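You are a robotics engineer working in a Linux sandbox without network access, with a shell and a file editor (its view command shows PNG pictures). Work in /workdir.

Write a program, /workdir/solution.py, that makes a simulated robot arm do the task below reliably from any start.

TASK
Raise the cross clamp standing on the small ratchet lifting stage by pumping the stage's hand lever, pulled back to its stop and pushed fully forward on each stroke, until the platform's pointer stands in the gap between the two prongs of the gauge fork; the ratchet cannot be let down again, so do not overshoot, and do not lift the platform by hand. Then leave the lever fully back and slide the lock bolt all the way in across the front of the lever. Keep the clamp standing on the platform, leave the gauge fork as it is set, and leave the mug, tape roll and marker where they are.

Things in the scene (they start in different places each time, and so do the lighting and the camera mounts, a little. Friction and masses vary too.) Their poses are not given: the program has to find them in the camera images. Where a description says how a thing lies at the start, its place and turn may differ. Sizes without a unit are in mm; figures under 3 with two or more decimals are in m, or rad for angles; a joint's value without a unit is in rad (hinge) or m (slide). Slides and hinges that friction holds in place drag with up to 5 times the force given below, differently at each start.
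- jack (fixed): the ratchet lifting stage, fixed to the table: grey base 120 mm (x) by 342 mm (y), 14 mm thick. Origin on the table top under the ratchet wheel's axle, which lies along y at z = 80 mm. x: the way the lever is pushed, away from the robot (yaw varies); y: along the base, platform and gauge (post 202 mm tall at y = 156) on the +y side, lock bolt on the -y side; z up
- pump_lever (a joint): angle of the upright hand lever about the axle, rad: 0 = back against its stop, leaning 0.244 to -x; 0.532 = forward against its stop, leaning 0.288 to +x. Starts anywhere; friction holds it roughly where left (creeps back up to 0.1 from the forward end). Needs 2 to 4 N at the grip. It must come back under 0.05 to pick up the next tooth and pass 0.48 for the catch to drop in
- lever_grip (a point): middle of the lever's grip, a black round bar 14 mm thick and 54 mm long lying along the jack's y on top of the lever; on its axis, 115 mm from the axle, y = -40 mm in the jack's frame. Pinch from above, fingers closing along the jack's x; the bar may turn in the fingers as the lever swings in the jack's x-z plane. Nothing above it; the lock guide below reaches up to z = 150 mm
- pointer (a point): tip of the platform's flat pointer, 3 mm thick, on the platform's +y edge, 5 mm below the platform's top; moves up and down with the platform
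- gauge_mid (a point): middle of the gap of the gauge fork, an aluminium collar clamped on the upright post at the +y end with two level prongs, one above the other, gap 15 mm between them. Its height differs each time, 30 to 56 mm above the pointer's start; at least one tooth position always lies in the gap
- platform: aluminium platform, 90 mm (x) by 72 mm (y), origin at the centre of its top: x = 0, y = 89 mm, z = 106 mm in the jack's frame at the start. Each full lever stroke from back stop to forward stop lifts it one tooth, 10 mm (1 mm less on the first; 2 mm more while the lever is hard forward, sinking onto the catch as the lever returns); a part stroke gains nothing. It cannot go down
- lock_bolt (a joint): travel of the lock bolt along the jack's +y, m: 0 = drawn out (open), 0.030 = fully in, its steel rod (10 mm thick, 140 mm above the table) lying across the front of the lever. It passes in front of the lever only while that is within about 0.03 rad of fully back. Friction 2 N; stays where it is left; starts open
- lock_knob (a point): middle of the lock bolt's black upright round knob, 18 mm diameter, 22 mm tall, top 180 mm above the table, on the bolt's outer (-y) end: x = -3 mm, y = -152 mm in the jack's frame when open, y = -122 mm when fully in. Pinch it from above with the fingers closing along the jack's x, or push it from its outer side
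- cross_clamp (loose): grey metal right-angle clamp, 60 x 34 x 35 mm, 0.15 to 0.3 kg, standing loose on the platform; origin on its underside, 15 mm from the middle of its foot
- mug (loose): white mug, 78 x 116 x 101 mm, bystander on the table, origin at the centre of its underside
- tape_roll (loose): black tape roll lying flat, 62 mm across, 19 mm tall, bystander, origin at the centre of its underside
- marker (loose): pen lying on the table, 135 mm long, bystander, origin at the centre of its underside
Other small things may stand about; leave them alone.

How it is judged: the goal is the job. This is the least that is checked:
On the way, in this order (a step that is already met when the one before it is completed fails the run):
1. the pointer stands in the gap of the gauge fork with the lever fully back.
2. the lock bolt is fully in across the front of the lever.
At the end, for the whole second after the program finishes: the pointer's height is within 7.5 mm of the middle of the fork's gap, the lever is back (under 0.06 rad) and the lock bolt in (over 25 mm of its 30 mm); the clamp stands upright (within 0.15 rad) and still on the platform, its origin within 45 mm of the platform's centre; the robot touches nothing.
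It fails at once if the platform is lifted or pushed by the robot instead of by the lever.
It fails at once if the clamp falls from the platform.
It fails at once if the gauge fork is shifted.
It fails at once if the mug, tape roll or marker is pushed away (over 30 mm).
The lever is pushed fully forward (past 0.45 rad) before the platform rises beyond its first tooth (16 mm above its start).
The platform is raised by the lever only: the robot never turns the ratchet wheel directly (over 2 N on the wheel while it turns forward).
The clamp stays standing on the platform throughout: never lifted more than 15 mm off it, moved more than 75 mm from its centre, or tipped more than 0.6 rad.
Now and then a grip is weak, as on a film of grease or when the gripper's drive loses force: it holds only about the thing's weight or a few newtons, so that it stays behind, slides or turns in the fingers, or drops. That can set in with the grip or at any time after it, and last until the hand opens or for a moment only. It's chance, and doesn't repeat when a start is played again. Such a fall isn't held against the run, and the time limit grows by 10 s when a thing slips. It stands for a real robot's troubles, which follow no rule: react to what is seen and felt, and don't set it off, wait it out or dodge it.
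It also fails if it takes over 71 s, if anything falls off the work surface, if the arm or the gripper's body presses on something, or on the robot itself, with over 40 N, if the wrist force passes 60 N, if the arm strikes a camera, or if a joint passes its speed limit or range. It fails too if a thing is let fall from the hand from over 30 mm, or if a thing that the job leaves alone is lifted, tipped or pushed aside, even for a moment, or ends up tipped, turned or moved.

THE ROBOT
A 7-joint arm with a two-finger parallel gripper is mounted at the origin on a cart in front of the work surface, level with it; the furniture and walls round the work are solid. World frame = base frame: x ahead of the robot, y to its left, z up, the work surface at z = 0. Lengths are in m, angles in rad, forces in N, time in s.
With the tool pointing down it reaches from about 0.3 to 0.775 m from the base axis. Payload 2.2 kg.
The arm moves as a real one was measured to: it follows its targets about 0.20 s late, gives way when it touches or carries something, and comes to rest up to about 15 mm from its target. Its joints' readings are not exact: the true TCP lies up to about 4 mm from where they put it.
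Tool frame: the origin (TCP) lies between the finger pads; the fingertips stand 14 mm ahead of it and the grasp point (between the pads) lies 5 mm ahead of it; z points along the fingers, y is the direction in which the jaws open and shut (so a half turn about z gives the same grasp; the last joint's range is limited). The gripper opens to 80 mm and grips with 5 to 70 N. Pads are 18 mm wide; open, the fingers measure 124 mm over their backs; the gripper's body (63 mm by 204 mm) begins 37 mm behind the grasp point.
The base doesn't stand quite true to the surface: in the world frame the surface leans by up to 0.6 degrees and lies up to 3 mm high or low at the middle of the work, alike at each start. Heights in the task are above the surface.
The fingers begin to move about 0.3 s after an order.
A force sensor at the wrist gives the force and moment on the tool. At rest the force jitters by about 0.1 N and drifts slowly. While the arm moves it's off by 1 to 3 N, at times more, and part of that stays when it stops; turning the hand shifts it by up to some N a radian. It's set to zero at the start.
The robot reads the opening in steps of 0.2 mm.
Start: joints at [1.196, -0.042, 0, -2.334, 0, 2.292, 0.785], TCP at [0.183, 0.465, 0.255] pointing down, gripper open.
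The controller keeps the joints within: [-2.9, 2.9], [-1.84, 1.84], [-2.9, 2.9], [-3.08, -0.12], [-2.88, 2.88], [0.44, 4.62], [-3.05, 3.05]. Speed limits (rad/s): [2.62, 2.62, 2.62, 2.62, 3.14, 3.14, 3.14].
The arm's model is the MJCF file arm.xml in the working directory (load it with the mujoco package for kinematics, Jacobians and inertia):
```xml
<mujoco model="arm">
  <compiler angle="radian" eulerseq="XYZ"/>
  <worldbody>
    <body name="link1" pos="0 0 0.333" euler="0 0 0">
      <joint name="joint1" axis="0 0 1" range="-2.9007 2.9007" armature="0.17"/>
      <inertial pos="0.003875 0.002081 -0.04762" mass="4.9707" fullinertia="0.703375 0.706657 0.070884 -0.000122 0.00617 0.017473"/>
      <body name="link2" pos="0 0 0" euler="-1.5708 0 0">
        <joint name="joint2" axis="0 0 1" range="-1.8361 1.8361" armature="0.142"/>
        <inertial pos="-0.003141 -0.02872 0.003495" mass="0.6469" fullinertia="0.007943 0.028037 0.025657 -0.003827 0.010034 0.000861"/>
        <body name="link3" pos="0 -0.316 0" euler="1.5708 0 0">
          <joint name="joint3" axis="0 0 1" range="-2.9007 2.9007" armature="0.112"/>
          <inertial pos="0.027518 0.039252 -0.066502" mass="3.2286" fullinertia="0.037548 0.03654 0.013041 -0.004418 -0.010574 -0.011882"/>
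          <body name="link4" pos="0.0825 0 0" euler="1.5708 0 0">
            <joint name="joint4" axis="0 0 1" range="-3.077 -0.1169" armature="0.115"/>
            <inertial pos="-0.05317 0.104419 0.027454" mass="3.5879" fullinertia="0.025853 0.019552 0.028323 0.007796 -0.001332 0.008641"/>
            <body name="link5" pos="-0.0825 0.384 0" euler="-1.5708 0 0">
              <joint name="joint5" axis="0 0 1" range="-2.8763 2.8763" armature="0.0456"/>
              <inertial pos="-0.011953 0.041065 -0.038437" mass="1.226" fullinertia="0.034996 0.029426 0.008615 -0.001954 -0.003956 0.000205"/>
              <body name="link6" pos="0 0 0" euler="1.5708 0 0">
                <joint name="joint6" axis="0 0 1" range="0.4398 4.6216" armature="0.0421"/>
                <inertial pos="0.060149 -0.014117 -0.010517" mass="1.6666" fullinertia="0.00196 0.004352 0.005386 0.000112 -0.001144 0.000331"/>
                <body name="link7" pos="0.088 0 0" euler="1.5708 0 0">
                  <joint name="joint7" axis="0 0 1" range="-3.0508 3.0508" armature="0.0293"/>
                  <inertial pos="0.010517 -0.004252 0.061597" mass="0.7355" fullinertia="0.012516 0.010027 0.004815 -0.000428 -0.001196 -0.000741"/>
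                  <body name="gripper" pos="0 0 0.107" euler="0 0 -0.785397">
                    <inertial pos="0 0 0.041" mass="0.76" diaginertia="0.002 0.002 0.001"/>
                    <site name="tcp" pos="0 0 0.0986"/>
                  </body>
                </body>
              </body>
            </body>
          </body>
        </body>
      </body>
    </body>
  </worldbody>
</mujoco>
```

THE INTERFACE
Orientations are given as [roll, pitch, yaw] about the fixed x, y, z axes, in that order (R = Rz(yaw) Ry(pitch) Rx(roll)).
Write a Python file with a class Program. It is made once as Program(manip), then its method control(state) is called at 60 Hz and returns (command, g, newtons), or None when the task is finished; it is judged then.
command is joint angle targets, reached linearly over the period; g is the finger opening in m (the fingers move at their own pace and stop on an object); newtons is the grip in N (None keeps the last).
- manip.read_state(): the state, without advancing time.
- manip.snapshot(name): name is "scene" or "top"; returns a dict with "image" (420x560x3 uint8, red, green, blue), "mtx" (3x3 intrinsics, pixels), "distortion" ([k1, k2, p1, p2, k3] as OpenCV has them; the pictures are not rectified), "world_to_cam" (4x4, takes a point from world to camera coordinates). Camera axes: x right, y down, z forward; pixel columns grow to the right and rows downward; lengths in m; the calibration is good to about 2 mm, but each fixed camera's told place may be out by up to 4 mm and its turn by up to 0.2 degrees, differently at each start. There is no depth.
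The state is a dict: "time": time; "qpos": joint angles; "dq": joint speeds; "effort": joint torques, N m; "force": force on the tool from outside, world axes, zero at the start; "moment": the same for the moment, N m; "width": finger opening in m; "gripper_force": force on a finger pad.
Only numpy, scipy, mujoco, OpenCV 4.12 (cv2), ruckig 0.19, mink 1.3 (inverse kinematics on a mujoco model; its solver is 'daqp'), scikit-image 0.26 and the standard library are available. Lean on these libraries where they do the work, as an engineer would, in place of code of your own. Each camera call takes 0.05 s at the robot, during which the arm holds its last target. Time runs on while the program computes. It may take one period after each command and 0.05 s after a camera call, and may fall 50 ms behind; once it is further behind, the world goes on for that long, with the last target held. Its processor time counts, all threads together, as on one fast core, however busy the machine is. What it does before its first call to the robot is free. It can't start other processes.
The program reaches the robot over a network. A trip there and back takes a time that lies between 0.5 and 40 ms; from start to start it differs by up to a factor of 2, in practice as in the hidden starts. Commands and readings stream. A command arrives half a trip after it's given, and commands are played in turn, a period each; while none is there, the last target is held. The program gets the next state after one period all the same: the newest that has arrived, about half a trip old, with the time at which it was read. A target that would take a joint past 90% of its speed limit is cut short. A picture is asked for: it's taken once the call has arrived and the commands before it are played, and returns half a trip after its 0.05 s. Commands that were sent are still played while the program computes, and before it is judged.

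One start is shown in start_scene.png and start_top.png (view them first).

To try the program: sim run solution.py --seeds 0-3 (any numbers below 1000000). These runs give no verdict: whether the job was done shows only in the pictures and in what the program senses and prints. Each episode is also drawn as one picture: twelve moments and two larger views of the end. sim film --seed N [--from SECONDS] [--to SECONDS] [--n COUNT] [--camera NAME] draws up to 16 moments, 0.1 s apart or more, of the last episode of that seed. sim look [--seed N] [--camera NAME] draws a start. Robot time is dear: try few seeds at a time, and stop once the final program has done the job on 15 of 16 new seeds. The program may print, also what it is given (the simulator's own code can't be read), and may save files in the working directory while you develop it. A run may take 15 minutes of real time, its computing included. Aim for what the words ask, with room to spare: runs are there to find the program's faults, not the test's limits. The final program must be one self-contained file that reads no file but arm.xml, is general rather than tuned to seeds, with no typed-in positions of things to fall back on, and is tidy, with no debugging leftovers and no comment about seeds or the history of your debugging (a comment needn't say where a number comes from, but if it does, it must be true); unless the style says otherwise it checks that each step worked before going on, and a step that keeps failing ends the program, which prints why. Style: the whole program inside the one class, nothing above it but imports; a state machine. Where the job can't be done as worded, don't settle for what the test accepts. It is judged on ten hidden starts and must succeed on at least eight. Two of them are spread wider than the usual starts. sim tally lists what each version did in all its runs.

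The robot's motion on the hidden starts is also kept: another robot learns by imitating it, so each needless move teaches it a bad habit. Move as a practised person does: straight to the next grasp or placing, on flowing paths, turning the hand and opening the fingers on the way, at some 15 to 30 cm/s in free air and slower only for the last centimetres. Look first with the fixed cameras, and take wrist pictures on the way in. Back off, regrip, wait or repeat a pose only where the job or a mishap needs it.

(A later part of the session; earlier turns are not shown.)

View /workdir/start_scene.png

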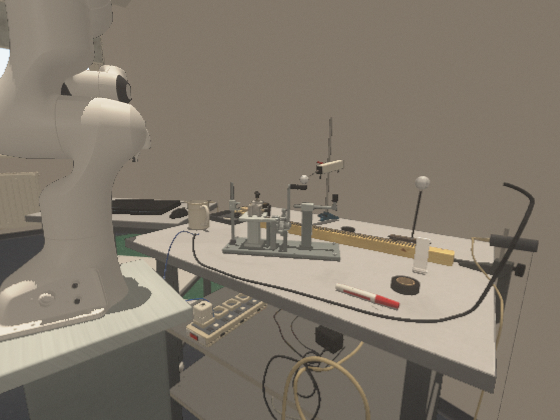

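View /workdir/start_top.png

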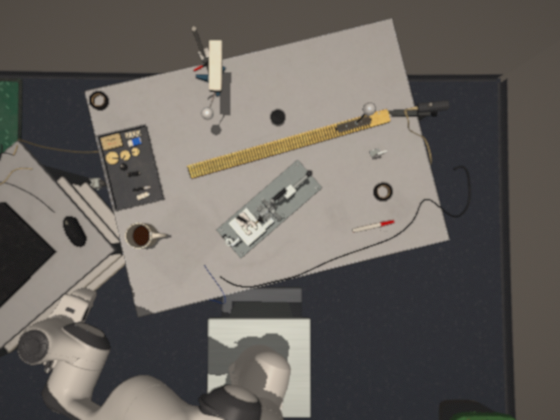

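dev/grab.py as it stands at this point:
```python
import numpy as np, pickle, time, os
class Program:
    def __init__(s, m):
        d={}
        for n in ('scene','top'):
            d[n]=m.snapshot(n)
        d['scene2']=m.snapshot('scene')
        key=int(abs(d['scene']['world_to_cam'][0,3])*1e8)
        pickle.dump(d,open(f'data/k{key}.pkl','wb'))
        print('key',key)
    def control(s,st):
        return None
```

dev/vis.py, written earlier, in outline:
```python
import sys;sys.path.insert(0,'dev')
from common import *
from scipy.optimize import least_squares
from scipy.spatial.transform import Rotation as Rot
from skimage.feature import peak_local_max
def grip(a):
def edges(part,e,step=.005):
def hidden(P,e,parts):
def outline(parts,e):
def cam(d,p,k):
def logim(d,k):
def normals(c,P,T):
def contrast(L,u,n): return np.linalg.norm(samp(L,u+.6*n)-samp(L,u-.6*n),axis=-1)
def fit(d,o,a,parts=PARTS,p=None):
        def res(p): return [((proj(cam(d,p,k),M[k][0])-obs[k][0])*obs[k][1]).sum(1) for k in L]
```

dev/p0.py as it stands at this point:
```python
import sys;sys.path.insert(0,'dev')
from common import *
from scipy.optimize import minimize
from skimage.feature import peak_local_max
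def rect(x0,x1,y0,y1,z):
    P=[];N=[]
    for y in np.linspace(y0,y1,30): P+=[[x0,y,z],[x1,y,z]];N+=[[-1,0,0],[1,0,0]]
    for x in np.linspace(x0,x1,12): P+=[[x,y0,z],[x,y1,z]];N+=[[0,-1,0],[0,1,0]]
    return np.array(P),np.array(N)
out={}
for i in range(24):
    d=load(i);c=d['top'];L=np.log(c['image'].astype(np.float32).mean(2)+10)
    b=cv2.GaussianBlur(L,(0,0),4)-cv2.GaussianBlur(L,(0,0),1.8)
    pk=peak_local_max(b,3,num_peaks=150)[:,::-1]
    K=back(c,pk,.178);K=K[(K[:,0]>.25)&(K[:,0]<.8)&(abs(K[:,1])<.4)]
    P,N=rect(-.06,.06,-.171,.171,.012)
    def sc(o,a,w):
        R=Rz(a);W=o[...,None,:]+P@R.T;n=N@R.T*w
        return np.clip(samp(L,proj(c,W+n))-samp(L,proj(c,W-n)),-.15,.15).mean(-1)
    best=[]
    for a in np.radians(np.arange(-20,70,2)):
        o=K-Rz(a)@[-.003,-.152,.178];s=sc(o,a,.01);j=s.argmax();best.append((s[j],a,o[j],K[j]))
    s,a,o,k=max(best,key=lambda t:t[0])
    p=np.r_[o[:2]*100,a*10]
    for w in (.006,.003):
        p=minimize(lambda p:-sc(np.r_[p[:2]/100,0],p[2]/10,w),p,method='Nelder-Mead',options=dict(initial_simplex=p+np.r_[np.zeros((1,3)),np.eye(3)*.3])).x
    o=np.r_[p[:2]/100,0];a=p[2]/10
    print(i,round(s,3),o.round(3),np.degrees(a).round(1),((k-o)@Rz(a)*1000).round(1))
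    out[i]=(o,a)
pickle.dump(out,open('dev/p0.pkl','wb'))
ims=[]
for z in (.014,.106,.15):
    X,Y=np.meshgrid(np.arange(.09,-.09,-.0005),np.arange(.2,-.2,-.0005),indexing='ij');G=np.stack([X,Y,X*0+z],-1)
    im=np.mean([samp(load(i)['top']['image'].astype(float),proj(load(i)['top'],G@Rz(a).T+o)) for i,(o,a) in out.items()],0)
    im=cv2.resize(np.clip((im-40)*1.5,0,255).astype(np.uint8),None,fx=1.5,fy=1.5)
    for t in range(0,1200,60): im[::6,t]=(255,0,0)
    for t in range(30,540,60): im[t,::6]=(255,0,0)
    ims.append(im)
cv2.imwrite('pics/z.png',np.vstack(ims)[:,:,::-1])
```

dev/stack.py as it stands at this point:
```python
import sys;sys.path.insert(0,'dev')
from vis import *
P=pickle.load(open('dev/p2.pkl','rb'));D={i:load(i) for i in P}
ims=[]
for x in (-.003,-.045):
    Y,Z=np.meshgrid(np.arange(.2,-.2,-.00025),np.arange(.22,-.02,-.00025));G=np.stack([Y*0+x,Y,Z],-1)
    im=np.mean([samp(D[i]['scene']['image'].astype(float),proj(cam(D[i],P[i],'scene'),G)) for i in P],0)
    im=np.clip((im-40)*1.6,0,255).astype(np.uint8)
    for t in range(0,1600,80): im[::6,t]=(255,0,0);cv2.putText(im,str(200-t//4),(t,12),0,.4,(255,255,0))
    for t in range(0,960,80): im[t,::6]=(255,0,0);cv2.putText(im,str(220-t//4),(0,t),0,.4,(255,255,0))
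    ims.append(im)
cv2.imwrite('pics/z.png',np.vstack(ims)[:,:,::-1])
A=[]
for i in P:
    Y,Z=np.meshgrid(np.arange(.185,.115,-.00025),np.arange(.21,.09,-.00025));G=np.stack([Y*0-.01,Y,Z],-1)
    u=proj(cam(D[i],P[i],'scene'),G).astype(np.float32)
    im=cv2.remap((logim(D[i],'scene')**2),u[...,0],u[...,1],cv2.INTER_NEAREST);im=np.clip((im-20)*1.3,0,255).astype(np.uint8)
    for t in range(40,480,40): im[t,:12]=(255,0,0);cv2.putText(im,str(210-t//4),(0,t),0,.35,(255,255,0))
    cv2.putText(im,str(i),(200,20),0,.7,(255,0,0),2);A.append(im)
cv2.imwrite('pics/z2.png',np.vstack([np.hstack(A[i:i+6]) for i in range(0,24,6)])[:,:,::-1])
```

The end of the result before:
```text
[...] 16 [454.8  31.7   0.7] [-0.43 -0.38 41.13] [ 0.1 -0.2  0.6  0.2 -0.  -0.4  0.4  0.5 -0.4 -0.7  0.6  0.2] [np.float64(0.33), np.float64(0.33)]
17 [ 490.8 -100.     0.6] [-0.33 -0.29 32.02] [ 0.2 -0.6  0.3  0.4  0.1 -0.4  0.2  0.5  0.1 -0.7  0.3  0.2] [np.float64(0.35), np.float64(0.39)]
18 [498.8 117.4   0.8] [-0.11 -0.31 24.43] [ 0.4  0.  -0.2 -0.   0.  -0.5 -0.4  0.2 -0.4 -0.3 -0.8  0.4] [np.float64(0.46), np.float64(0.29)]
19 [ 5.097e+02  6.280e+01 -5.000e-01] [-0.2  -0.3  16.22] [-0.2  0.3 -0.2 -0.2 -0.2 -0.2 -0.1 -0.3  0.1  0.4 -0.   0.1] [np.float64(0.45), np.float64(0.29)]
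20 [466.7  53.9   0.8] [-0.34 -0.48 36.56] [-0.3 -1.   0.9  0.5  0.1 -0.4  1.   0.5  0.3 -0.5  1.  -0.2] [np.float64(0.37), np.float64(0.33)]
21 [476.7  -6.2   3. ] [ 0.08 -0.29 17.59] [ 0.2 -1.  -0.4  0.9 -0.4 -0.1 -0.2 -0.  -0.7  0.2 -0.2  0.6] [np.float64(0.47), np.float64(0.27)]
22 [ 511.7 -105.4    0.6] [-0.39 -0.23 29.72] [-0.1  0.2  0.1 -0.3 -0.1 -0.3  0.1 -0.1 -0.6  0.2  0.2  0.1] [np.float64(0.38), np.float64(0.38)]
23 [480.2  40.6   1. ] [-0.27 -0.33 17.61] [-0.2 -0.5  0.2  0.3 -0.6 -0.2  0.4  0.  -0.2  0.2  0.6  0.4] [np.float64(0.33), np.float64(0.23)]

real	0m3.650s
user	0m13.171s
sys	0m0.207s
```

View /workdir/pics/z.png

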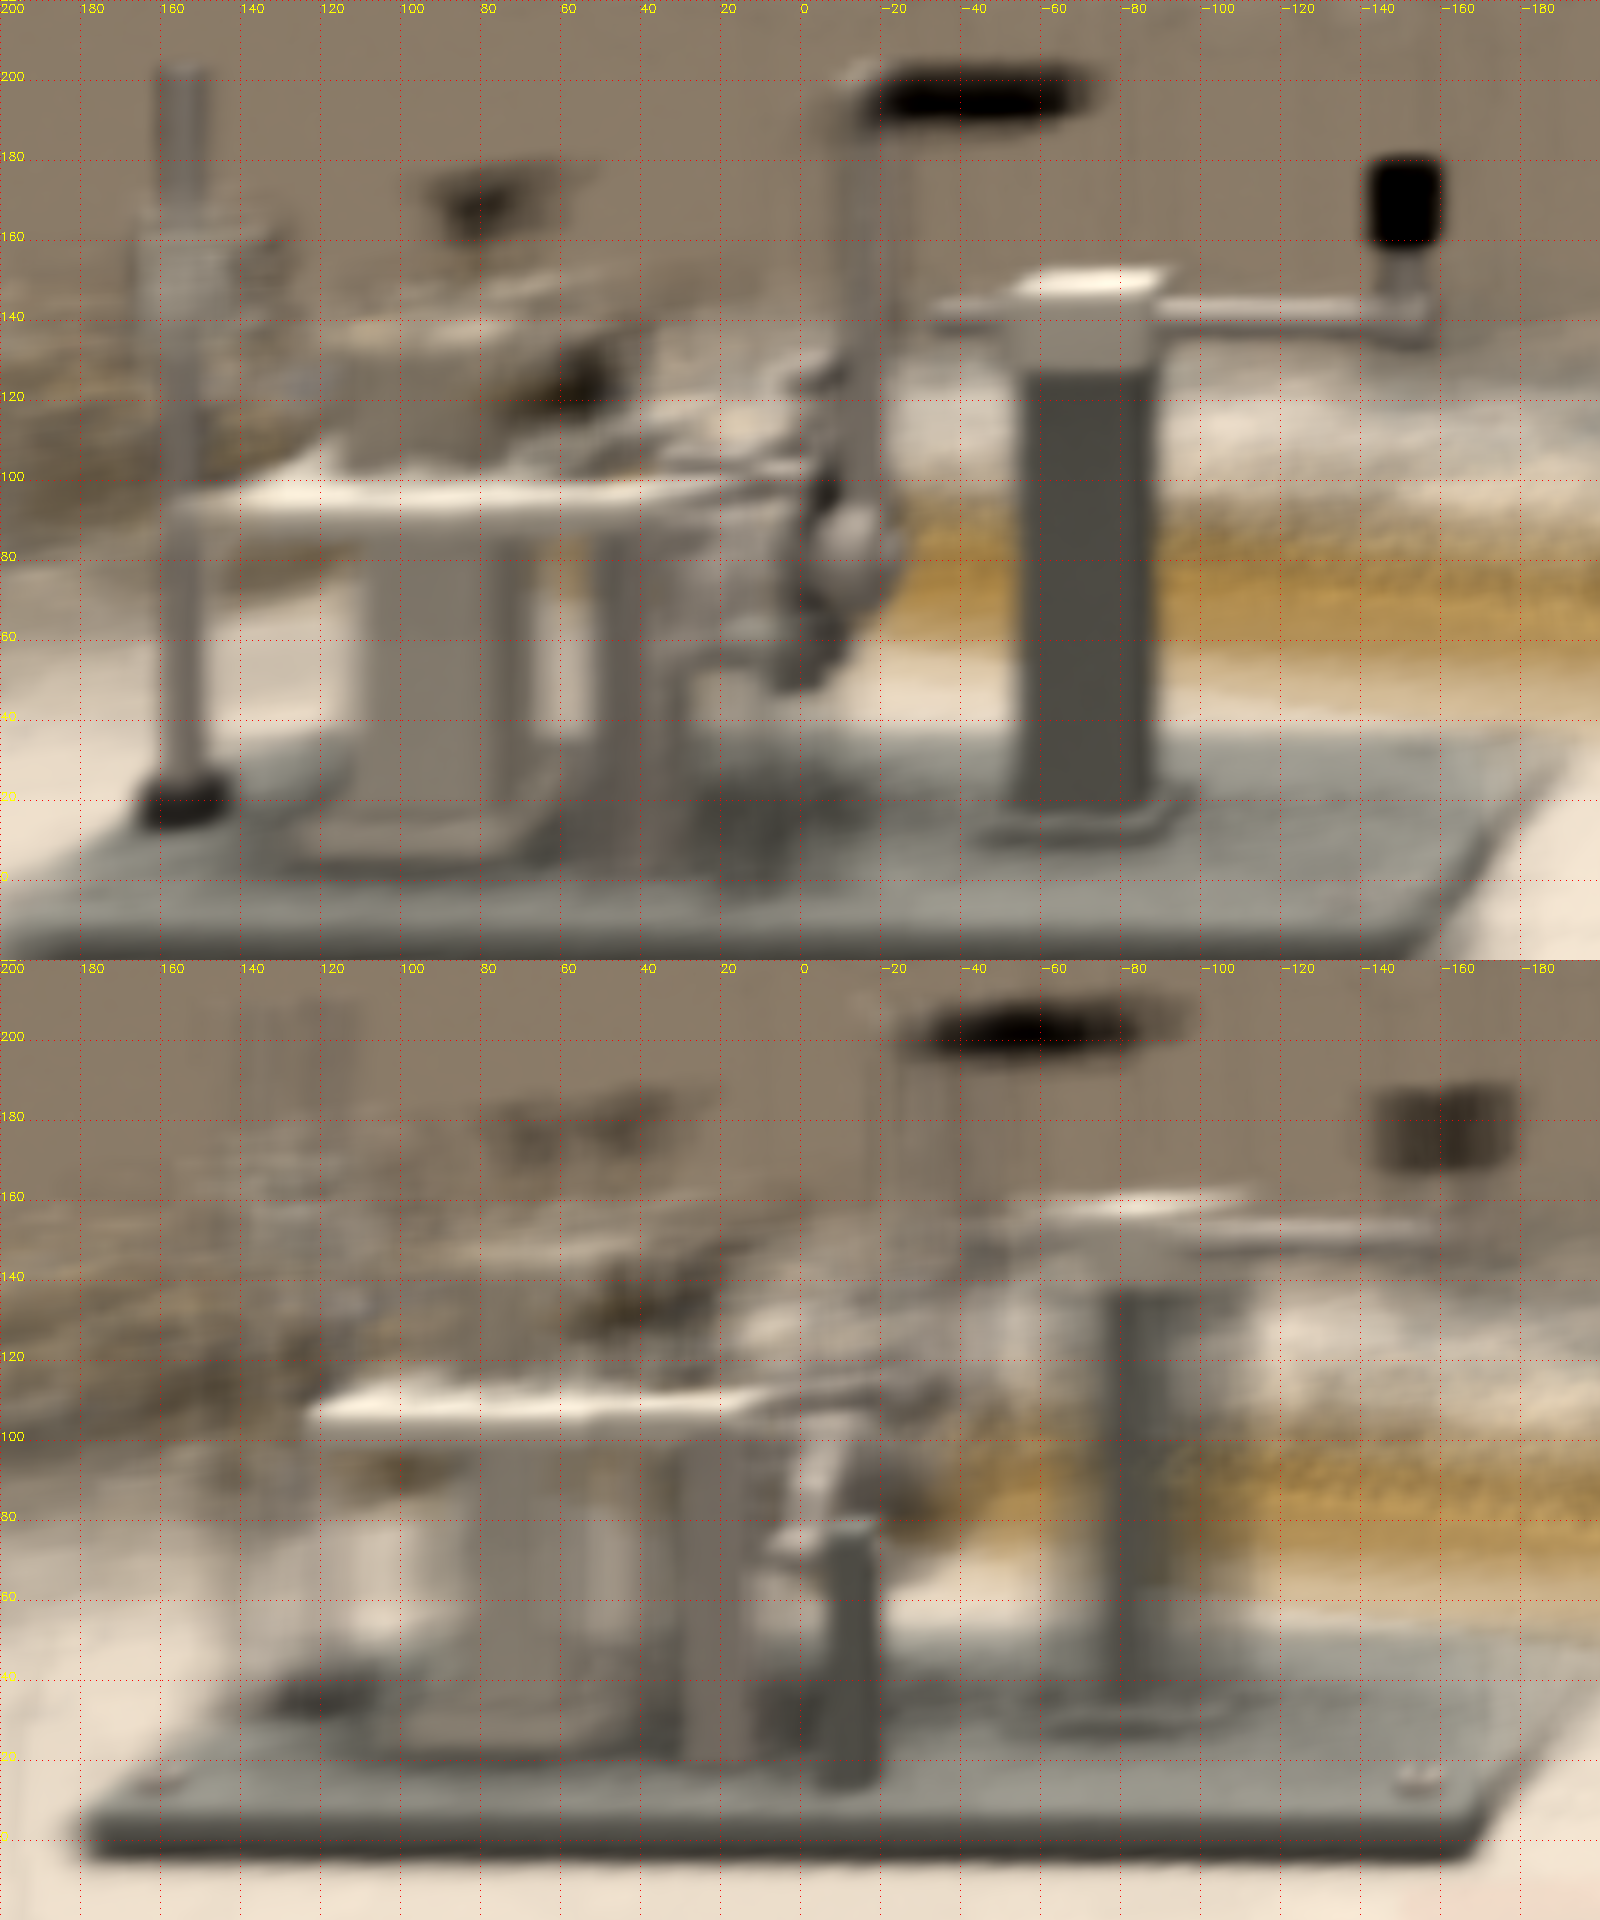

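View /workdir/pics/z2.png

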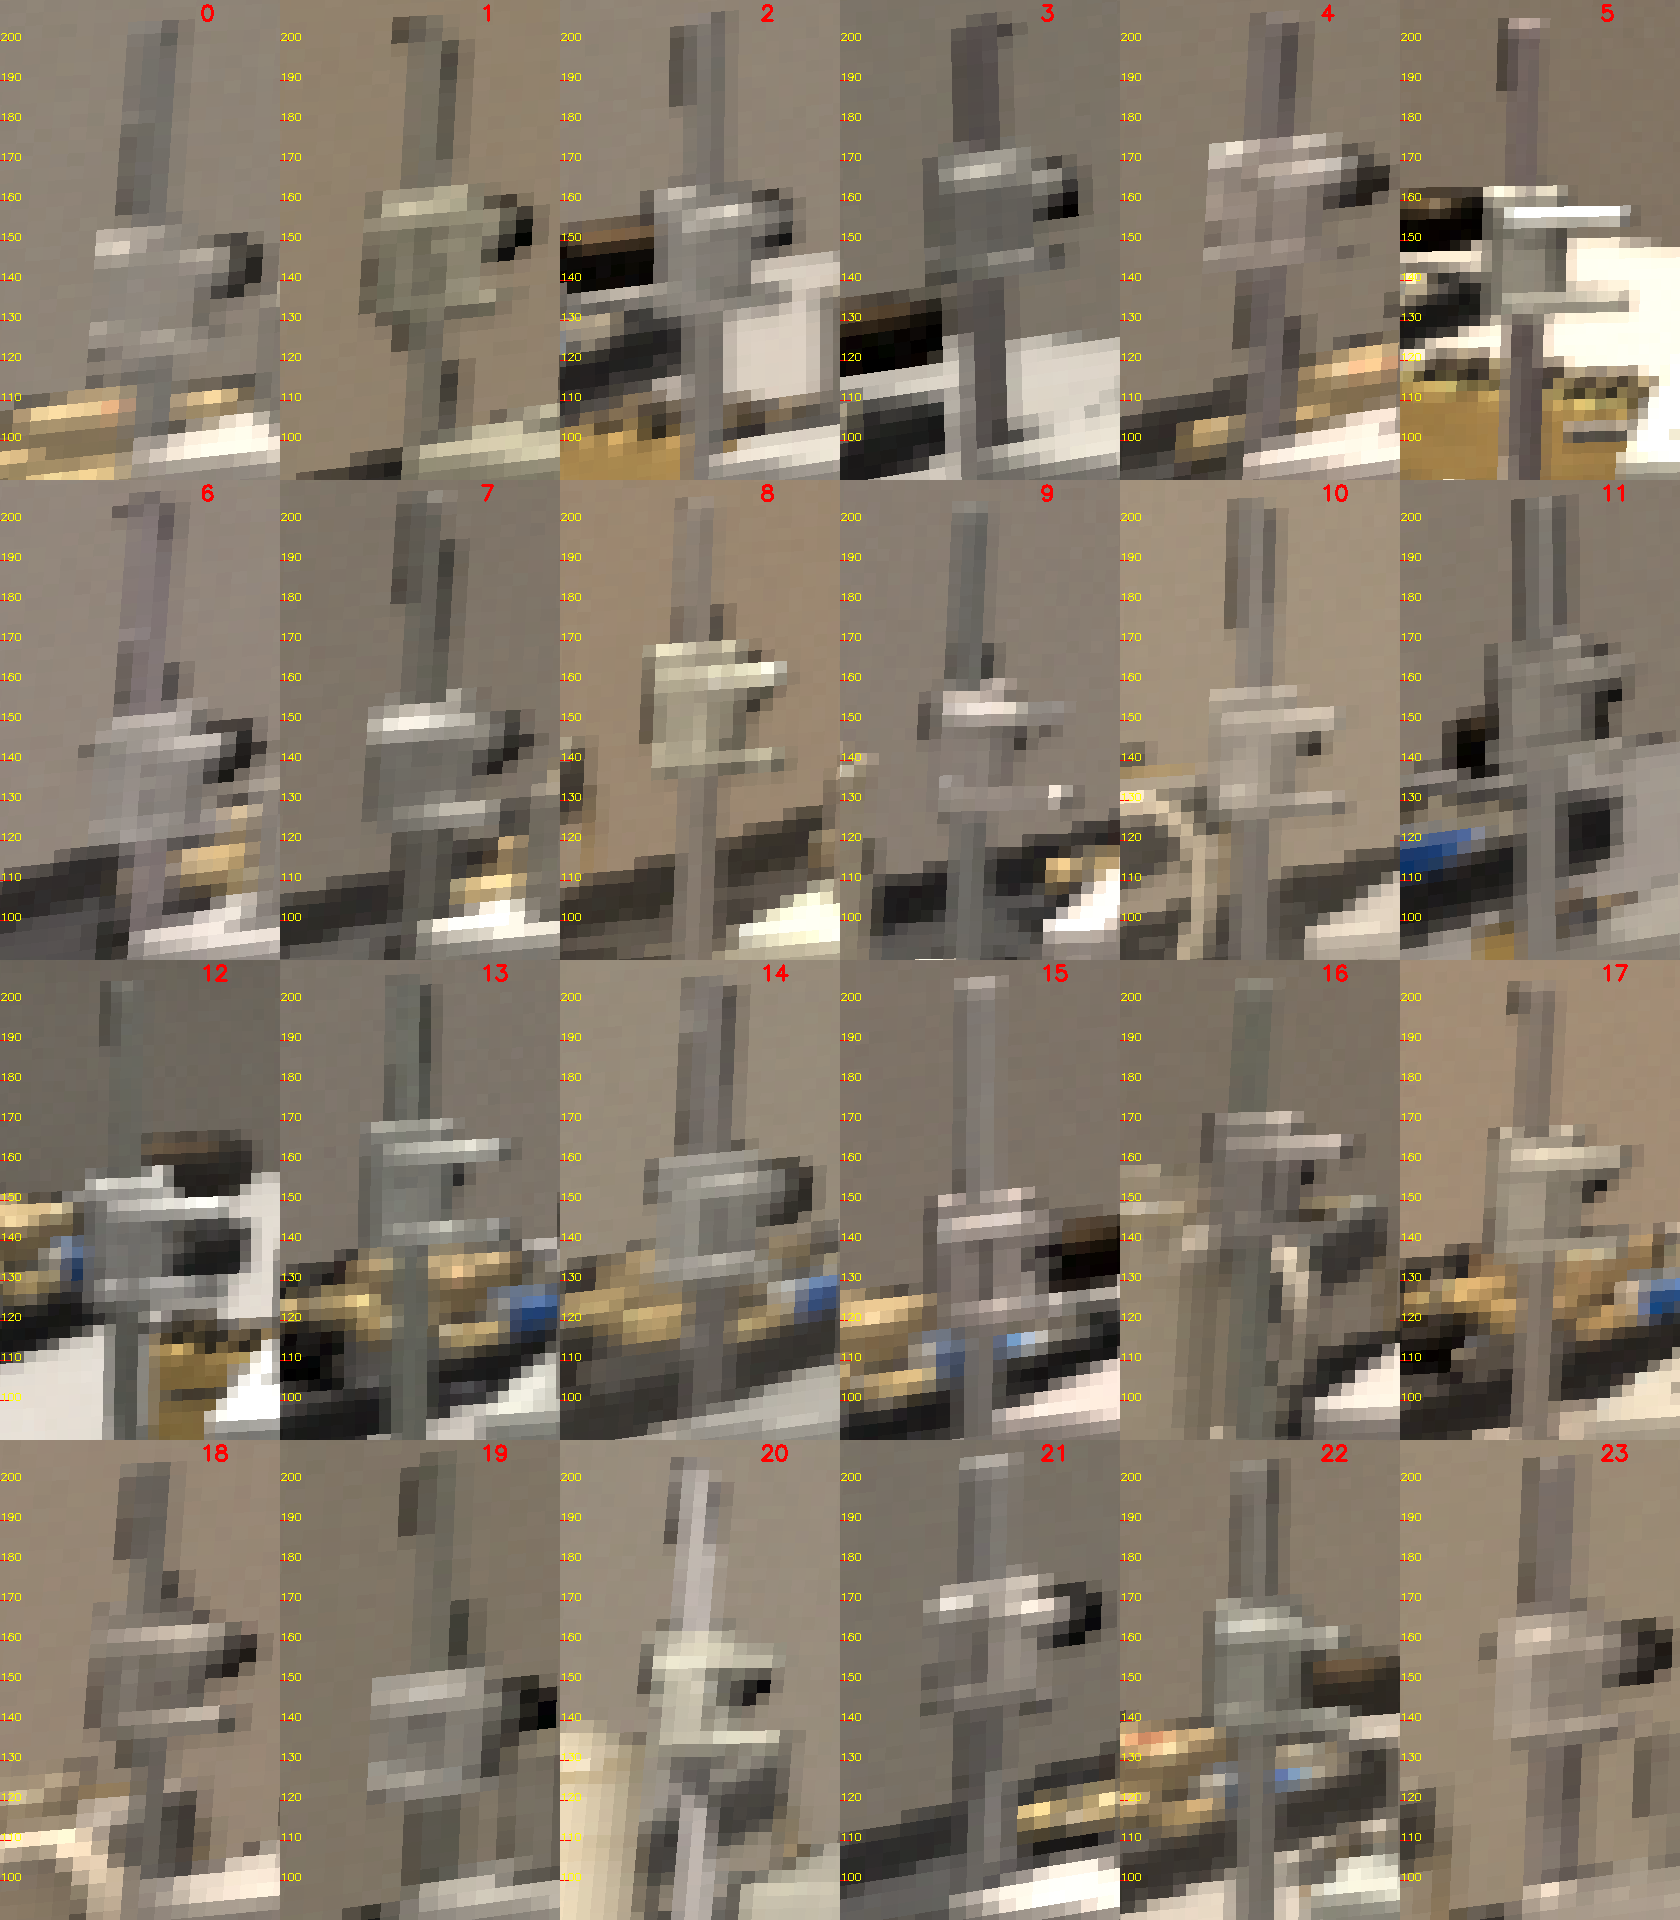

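```bash
cd /workdir; sim run dev/grab.py --seeds 24-63 > dev/grab.log; python - <<'E'
import re,os
t=open('dev/grab.log').read()
for s,k in re.findall(r'seed (\d+):.*?key (\d+)',t,re.S):
    os.rename(f'data/k{k}.pkl',f'data/s{s}.pkl')
E
export OMP_NUM_THREADS=1 OPENBLAS_NUM_THREADS=1
sed -i 's/for i in range(24)/for i in range(64)/' dev/p0.py; python dev/p0.py | tail -40
cat > dev/ba.py <<'E'
import sys;sys.path.insert(0,'dev')
from vis import *
import vis
from multiprocessing import Pool
P0=pickle.load(open('dev/p0.pkl','rb'));D={i:load(i) for i in P0}
parts=dict(PARTS)
# free parameters: (part, indices moved together)
FREE=[('base',[1,2]),('base',[3,4])]+[(k,[j]) for k in('pillar','guide','column','stop') for j in (1,2,3,4)]+[('pillar',[5]),('guide',[5]),('stop',[6]),('column',[5]),('platform',[5]),('post',[1,2]),('foot',[1,2]),('foot',[6]),('rod',[4])]
def job(a):
    i,parts,p=a;d=D[i]
    p,M,obs,r=fit(d,*P0[i],parts,p)
    return p,M,obs,r
ps={i:None for i in P0}
for it in range(6):
    with Pool(4) as pool: R=pool.map(job,[(i,parts,ps[i]) for i in P0])
    ps={i:r[0] for i,r in zip(P0,R)}
    print('med',np.mean([[np.median(abs(x)) for x in r[3]] for r in R],0))
    Hs=np.eye(len(FREE))*(20/1**2);gs=np.zeros(len(FREE))
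    for i,(p,M,obs,r) in zip(P0,R):
        d=D[i]
        def res(p,f=None):
            o=[]
            for k in M:
                P=M[k][0].copy()
                if f:
                    b=np.array(parts[f[0]][1:],float).reshape(3,2)/1000;m=M[k][2]==f[0]
                    for j in f[1]:
                        ax,s=divmod(j-1,2);t=(P[m,ax]-b[ax,0])/(b[ax,1]-b[ax,0]);t=t if s else 1-t
                        P[m,ax]+=.001*t
                o.append(((proj(cam(d,p,k),P)-obs[k][0])*obs[k][1]).sum(1))
            return np.concatenate(o)
        r0=res(p);w=np.concatenate([obs[k][2] for k in M])/.8/np.sqrt(1+(r0/.5)**2)
        Jp=np.array([(res(p+e*1e-4)-r0)/1e-4 for e in np.eye(18)]).T*w[:,None];Jg=np.array([res(p,f)-r0 for f in FREE]).T*w[:,None]
        A=Jp.T@Jp+np.diag(1/SIG**2);B=Jp.T@Jg;gp=Jp.T@(r0*w)+p*(SIG<1)/SIG**2
        Hs+=Jg.T@Jg-B.T@np.linalg.solve(A,B);gs+=Jg.T@(r0*w)-B.T@np.linalg.solve(A,gp)
    dx=-np.linalg.solve(Hs,gs)
    for f,x in zip(FREE,dx):
        q=list(parts[f[0]])
        for j in f[1]:q[j]=round(float(q[j]+np.clip(x*1.3,-2,2)),1)
        parts[f[0]]=tuple(q)
for k in parts:print(k,parts[k])
pickle.dump(ps,open('dev/p2.pkl','wb'))
A=np.array(list(ps.values()));print((A[:,2:]/SIG[2:]).mean(0).round(2),(A[:,2:]/SIG[2:]).std(0).round(2))
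E
python dev/ba.py; python dev/stack.py
```

View /workdir/pics/z.png

```text
24 0.136 [ 0.491 -0.045  0.   ] 38.1 [  -3.8 -146.3  178. ]
25 0.084 [0.219 0.43  0.   ] 48.2 [ -19.2 -162.2  178. ]
26 0.14 [0.459 0.055 0.   ] 32.6 [  -2.1 -151.   178. ]
27 0.127 [ 0.492 -0.055  0.   ] 41.9 [  -3.2 -144.4  178. ]
28 0.131 [ 0.513 -0.109  0.   ] 42.2 [  -4.2 -145.9  178. ]
29 0.131 [ 0.497 -0.081  0.   ] 21.1 [  -4.8 -146.1  178. ]
30 0.126 [ 0.475 -0.076  0.   ] 31.2 [  -2.2 -150.3  178. ]
31 0.098 [0.502 0.018 0.   ] 33.9 [  -3.9 -145.8  178. ]
32 0.143 [0.507 0.022 0.   ] 18.7 [  -4.5 -149.6  178. ]
33 0.135 [ 0.492 -0.161  0.   ] 27.9 [  -4.8 -150.9  178. ]
34 0.131 [0.47  0.026 0.   ] 32.7 [  -2.6 -147.1  178. ]
35 0.129 [0.498 0.012 0.   ] 40.2 [  -6.6 -150.2  178. ]
36 0.142 [0.478 0.049 0.   ] 30.8 [  -3. -151.  178.]
37 0.107 [0.498 0.118 0.   ] 22.4 [  -3.8 -149.6  178. ]
38 0.122 [ 0.547 -0.085  0.   ] 22.7 [  -4.5 -147.9  178. ]
39 0.126 [0.435 0.073 0.   ] 19.3 [  -3.4 -149.9  178. ]
40 0.123 [ 0.555 -0.095  0.   ] 18.0 [  -3.7 -147.5  178. ]
41 0.109 [ 0.521 -0.075  0.   ] 20.9 [  -2.8 -149.3  178. ]
42 0.129 [0.501 0.012 0.   ] 18.6 [  -3.9 -151.   178. ]
43 0.137 [ 0.513 -0.011  0.   ] 19.1 [  -3.2 -146.   178. ]
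44 0.131 [ 0.525 -0.081  0.   ] 34.2 [  -2.4 -150.   178. ]
45 0.115 [0.473 0.074 0.   ] 36.7 [  -1.4 -151.8  178. ]
46 0.137 [ 0.553 -0.193  0.   ] 30.3 [  -4.4 -146.7  178. ]
47 0.139 [0.497 0.009 0.   ] 29.6 [  -4.1 -150.5  178. ]
48 0.131 [0.46  0.081 0.   ] 42.5 [  -5.2 -150.9  178. ]
49 0.133 [ 0.487 -0.106  0.   ] 41.7 [  -3.3 -147.4  178. ]
50 0.12 [ 0.511 -0.073  0.   ] 42.0 [  -2.1 -147.5  178. ]
51 0.146 [0.482 0.011 0.   ] 28.1 [  -2.5 -150.5  178. ]
52 0.099 [0.472 0.05  0.   ] 32.0 [  -3.  -147.9  178. ]
53 0.118 [0.453 0.065 0.   ] 41.0 [  -3.6 -149.2  178. ]
54 0.136 [ 0.512 -0.069  0.   ] 30.9 [  -3.6 -149.5  178. ]
55 0.134 [ 0.523 -0.107  0.   ] 22.8 [  -4.2 -145.1  178. ]
56 0.129 [0.458 0.106 0.   ] 19.6 [  -3.1 -152.1  178. ]
57 0.129 [0.474 0.107 0.   ] 20.0 [  -4.9 -152.7  178. ]
58 0.102 [ 0.475 -0.055  0.   ] 16.6 [  -6.1 -148.9  178. ]
59 0.136 [0.463 0.073 0.   ] 24.5 [  -4.4 -152.   178. ]
60 0.129 [0.491 0.064 0.   ] 27.7 [  -3.8 -148.3  178. ]
61 0.122 [ 0.581 -0.116  0.   ] 14.9 [  -5.5 -149.7  178. ]
62 0.127 [ 0.491 -0.096  0.   ] 19.8 [  -3.8 -148.5  178. ]
63 0.126 [ 0.485 -0.037  0.   ] 31.0 [  -2.6 -148.5  178. ]
med [0.39954718 0.33494196]
med [0.3506558  0.31979408]
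med [0.3425084  0.31417731]
med [0.3415005  0.31302321]
med [0.33961507 0.31142505]
med [0.33955876 0.31142493]
base (None, -60.2, 59.8, -170.6, 171.4, 0, 14)
pillar (None, -10.4, 3.9, -86.8, -56.4, 13.1, 129)
guide (None, -15.7, 9.7, -89.2, -54.2, 130.5, 150)
rod (1, -8, 2, -158, -33.6, 135, 145)
knob (2, -12, 6, -161, -143, 158, 180)
post (2, -5.5, 4.5, 151, 161, 14, 202)
foot (2, -8.6, 11.4, 146, 166, 14, 22.2)
column (None, -16.0, 15.6, 72.1, 105.6, 22.2, 98)
platform (None, -45, 45, 53, 125, 97.9, 106)
stop (None, -49.1, -40.7, -19.2, -7.3, 14, 78.3)
[ 0.48 -0.59 -0.73  0.49  0.02 -0.23  0.21  0.15  0.04 -0.21  0.18  0.16
 -0.38 -0.14  0.26  0.02] [0.43 0.41 0.33 0.16 0.33 0.53 0.39 0.43 0.31 0.19 0.37 0.37 0.3  0.49
 0.52 0.18]
```

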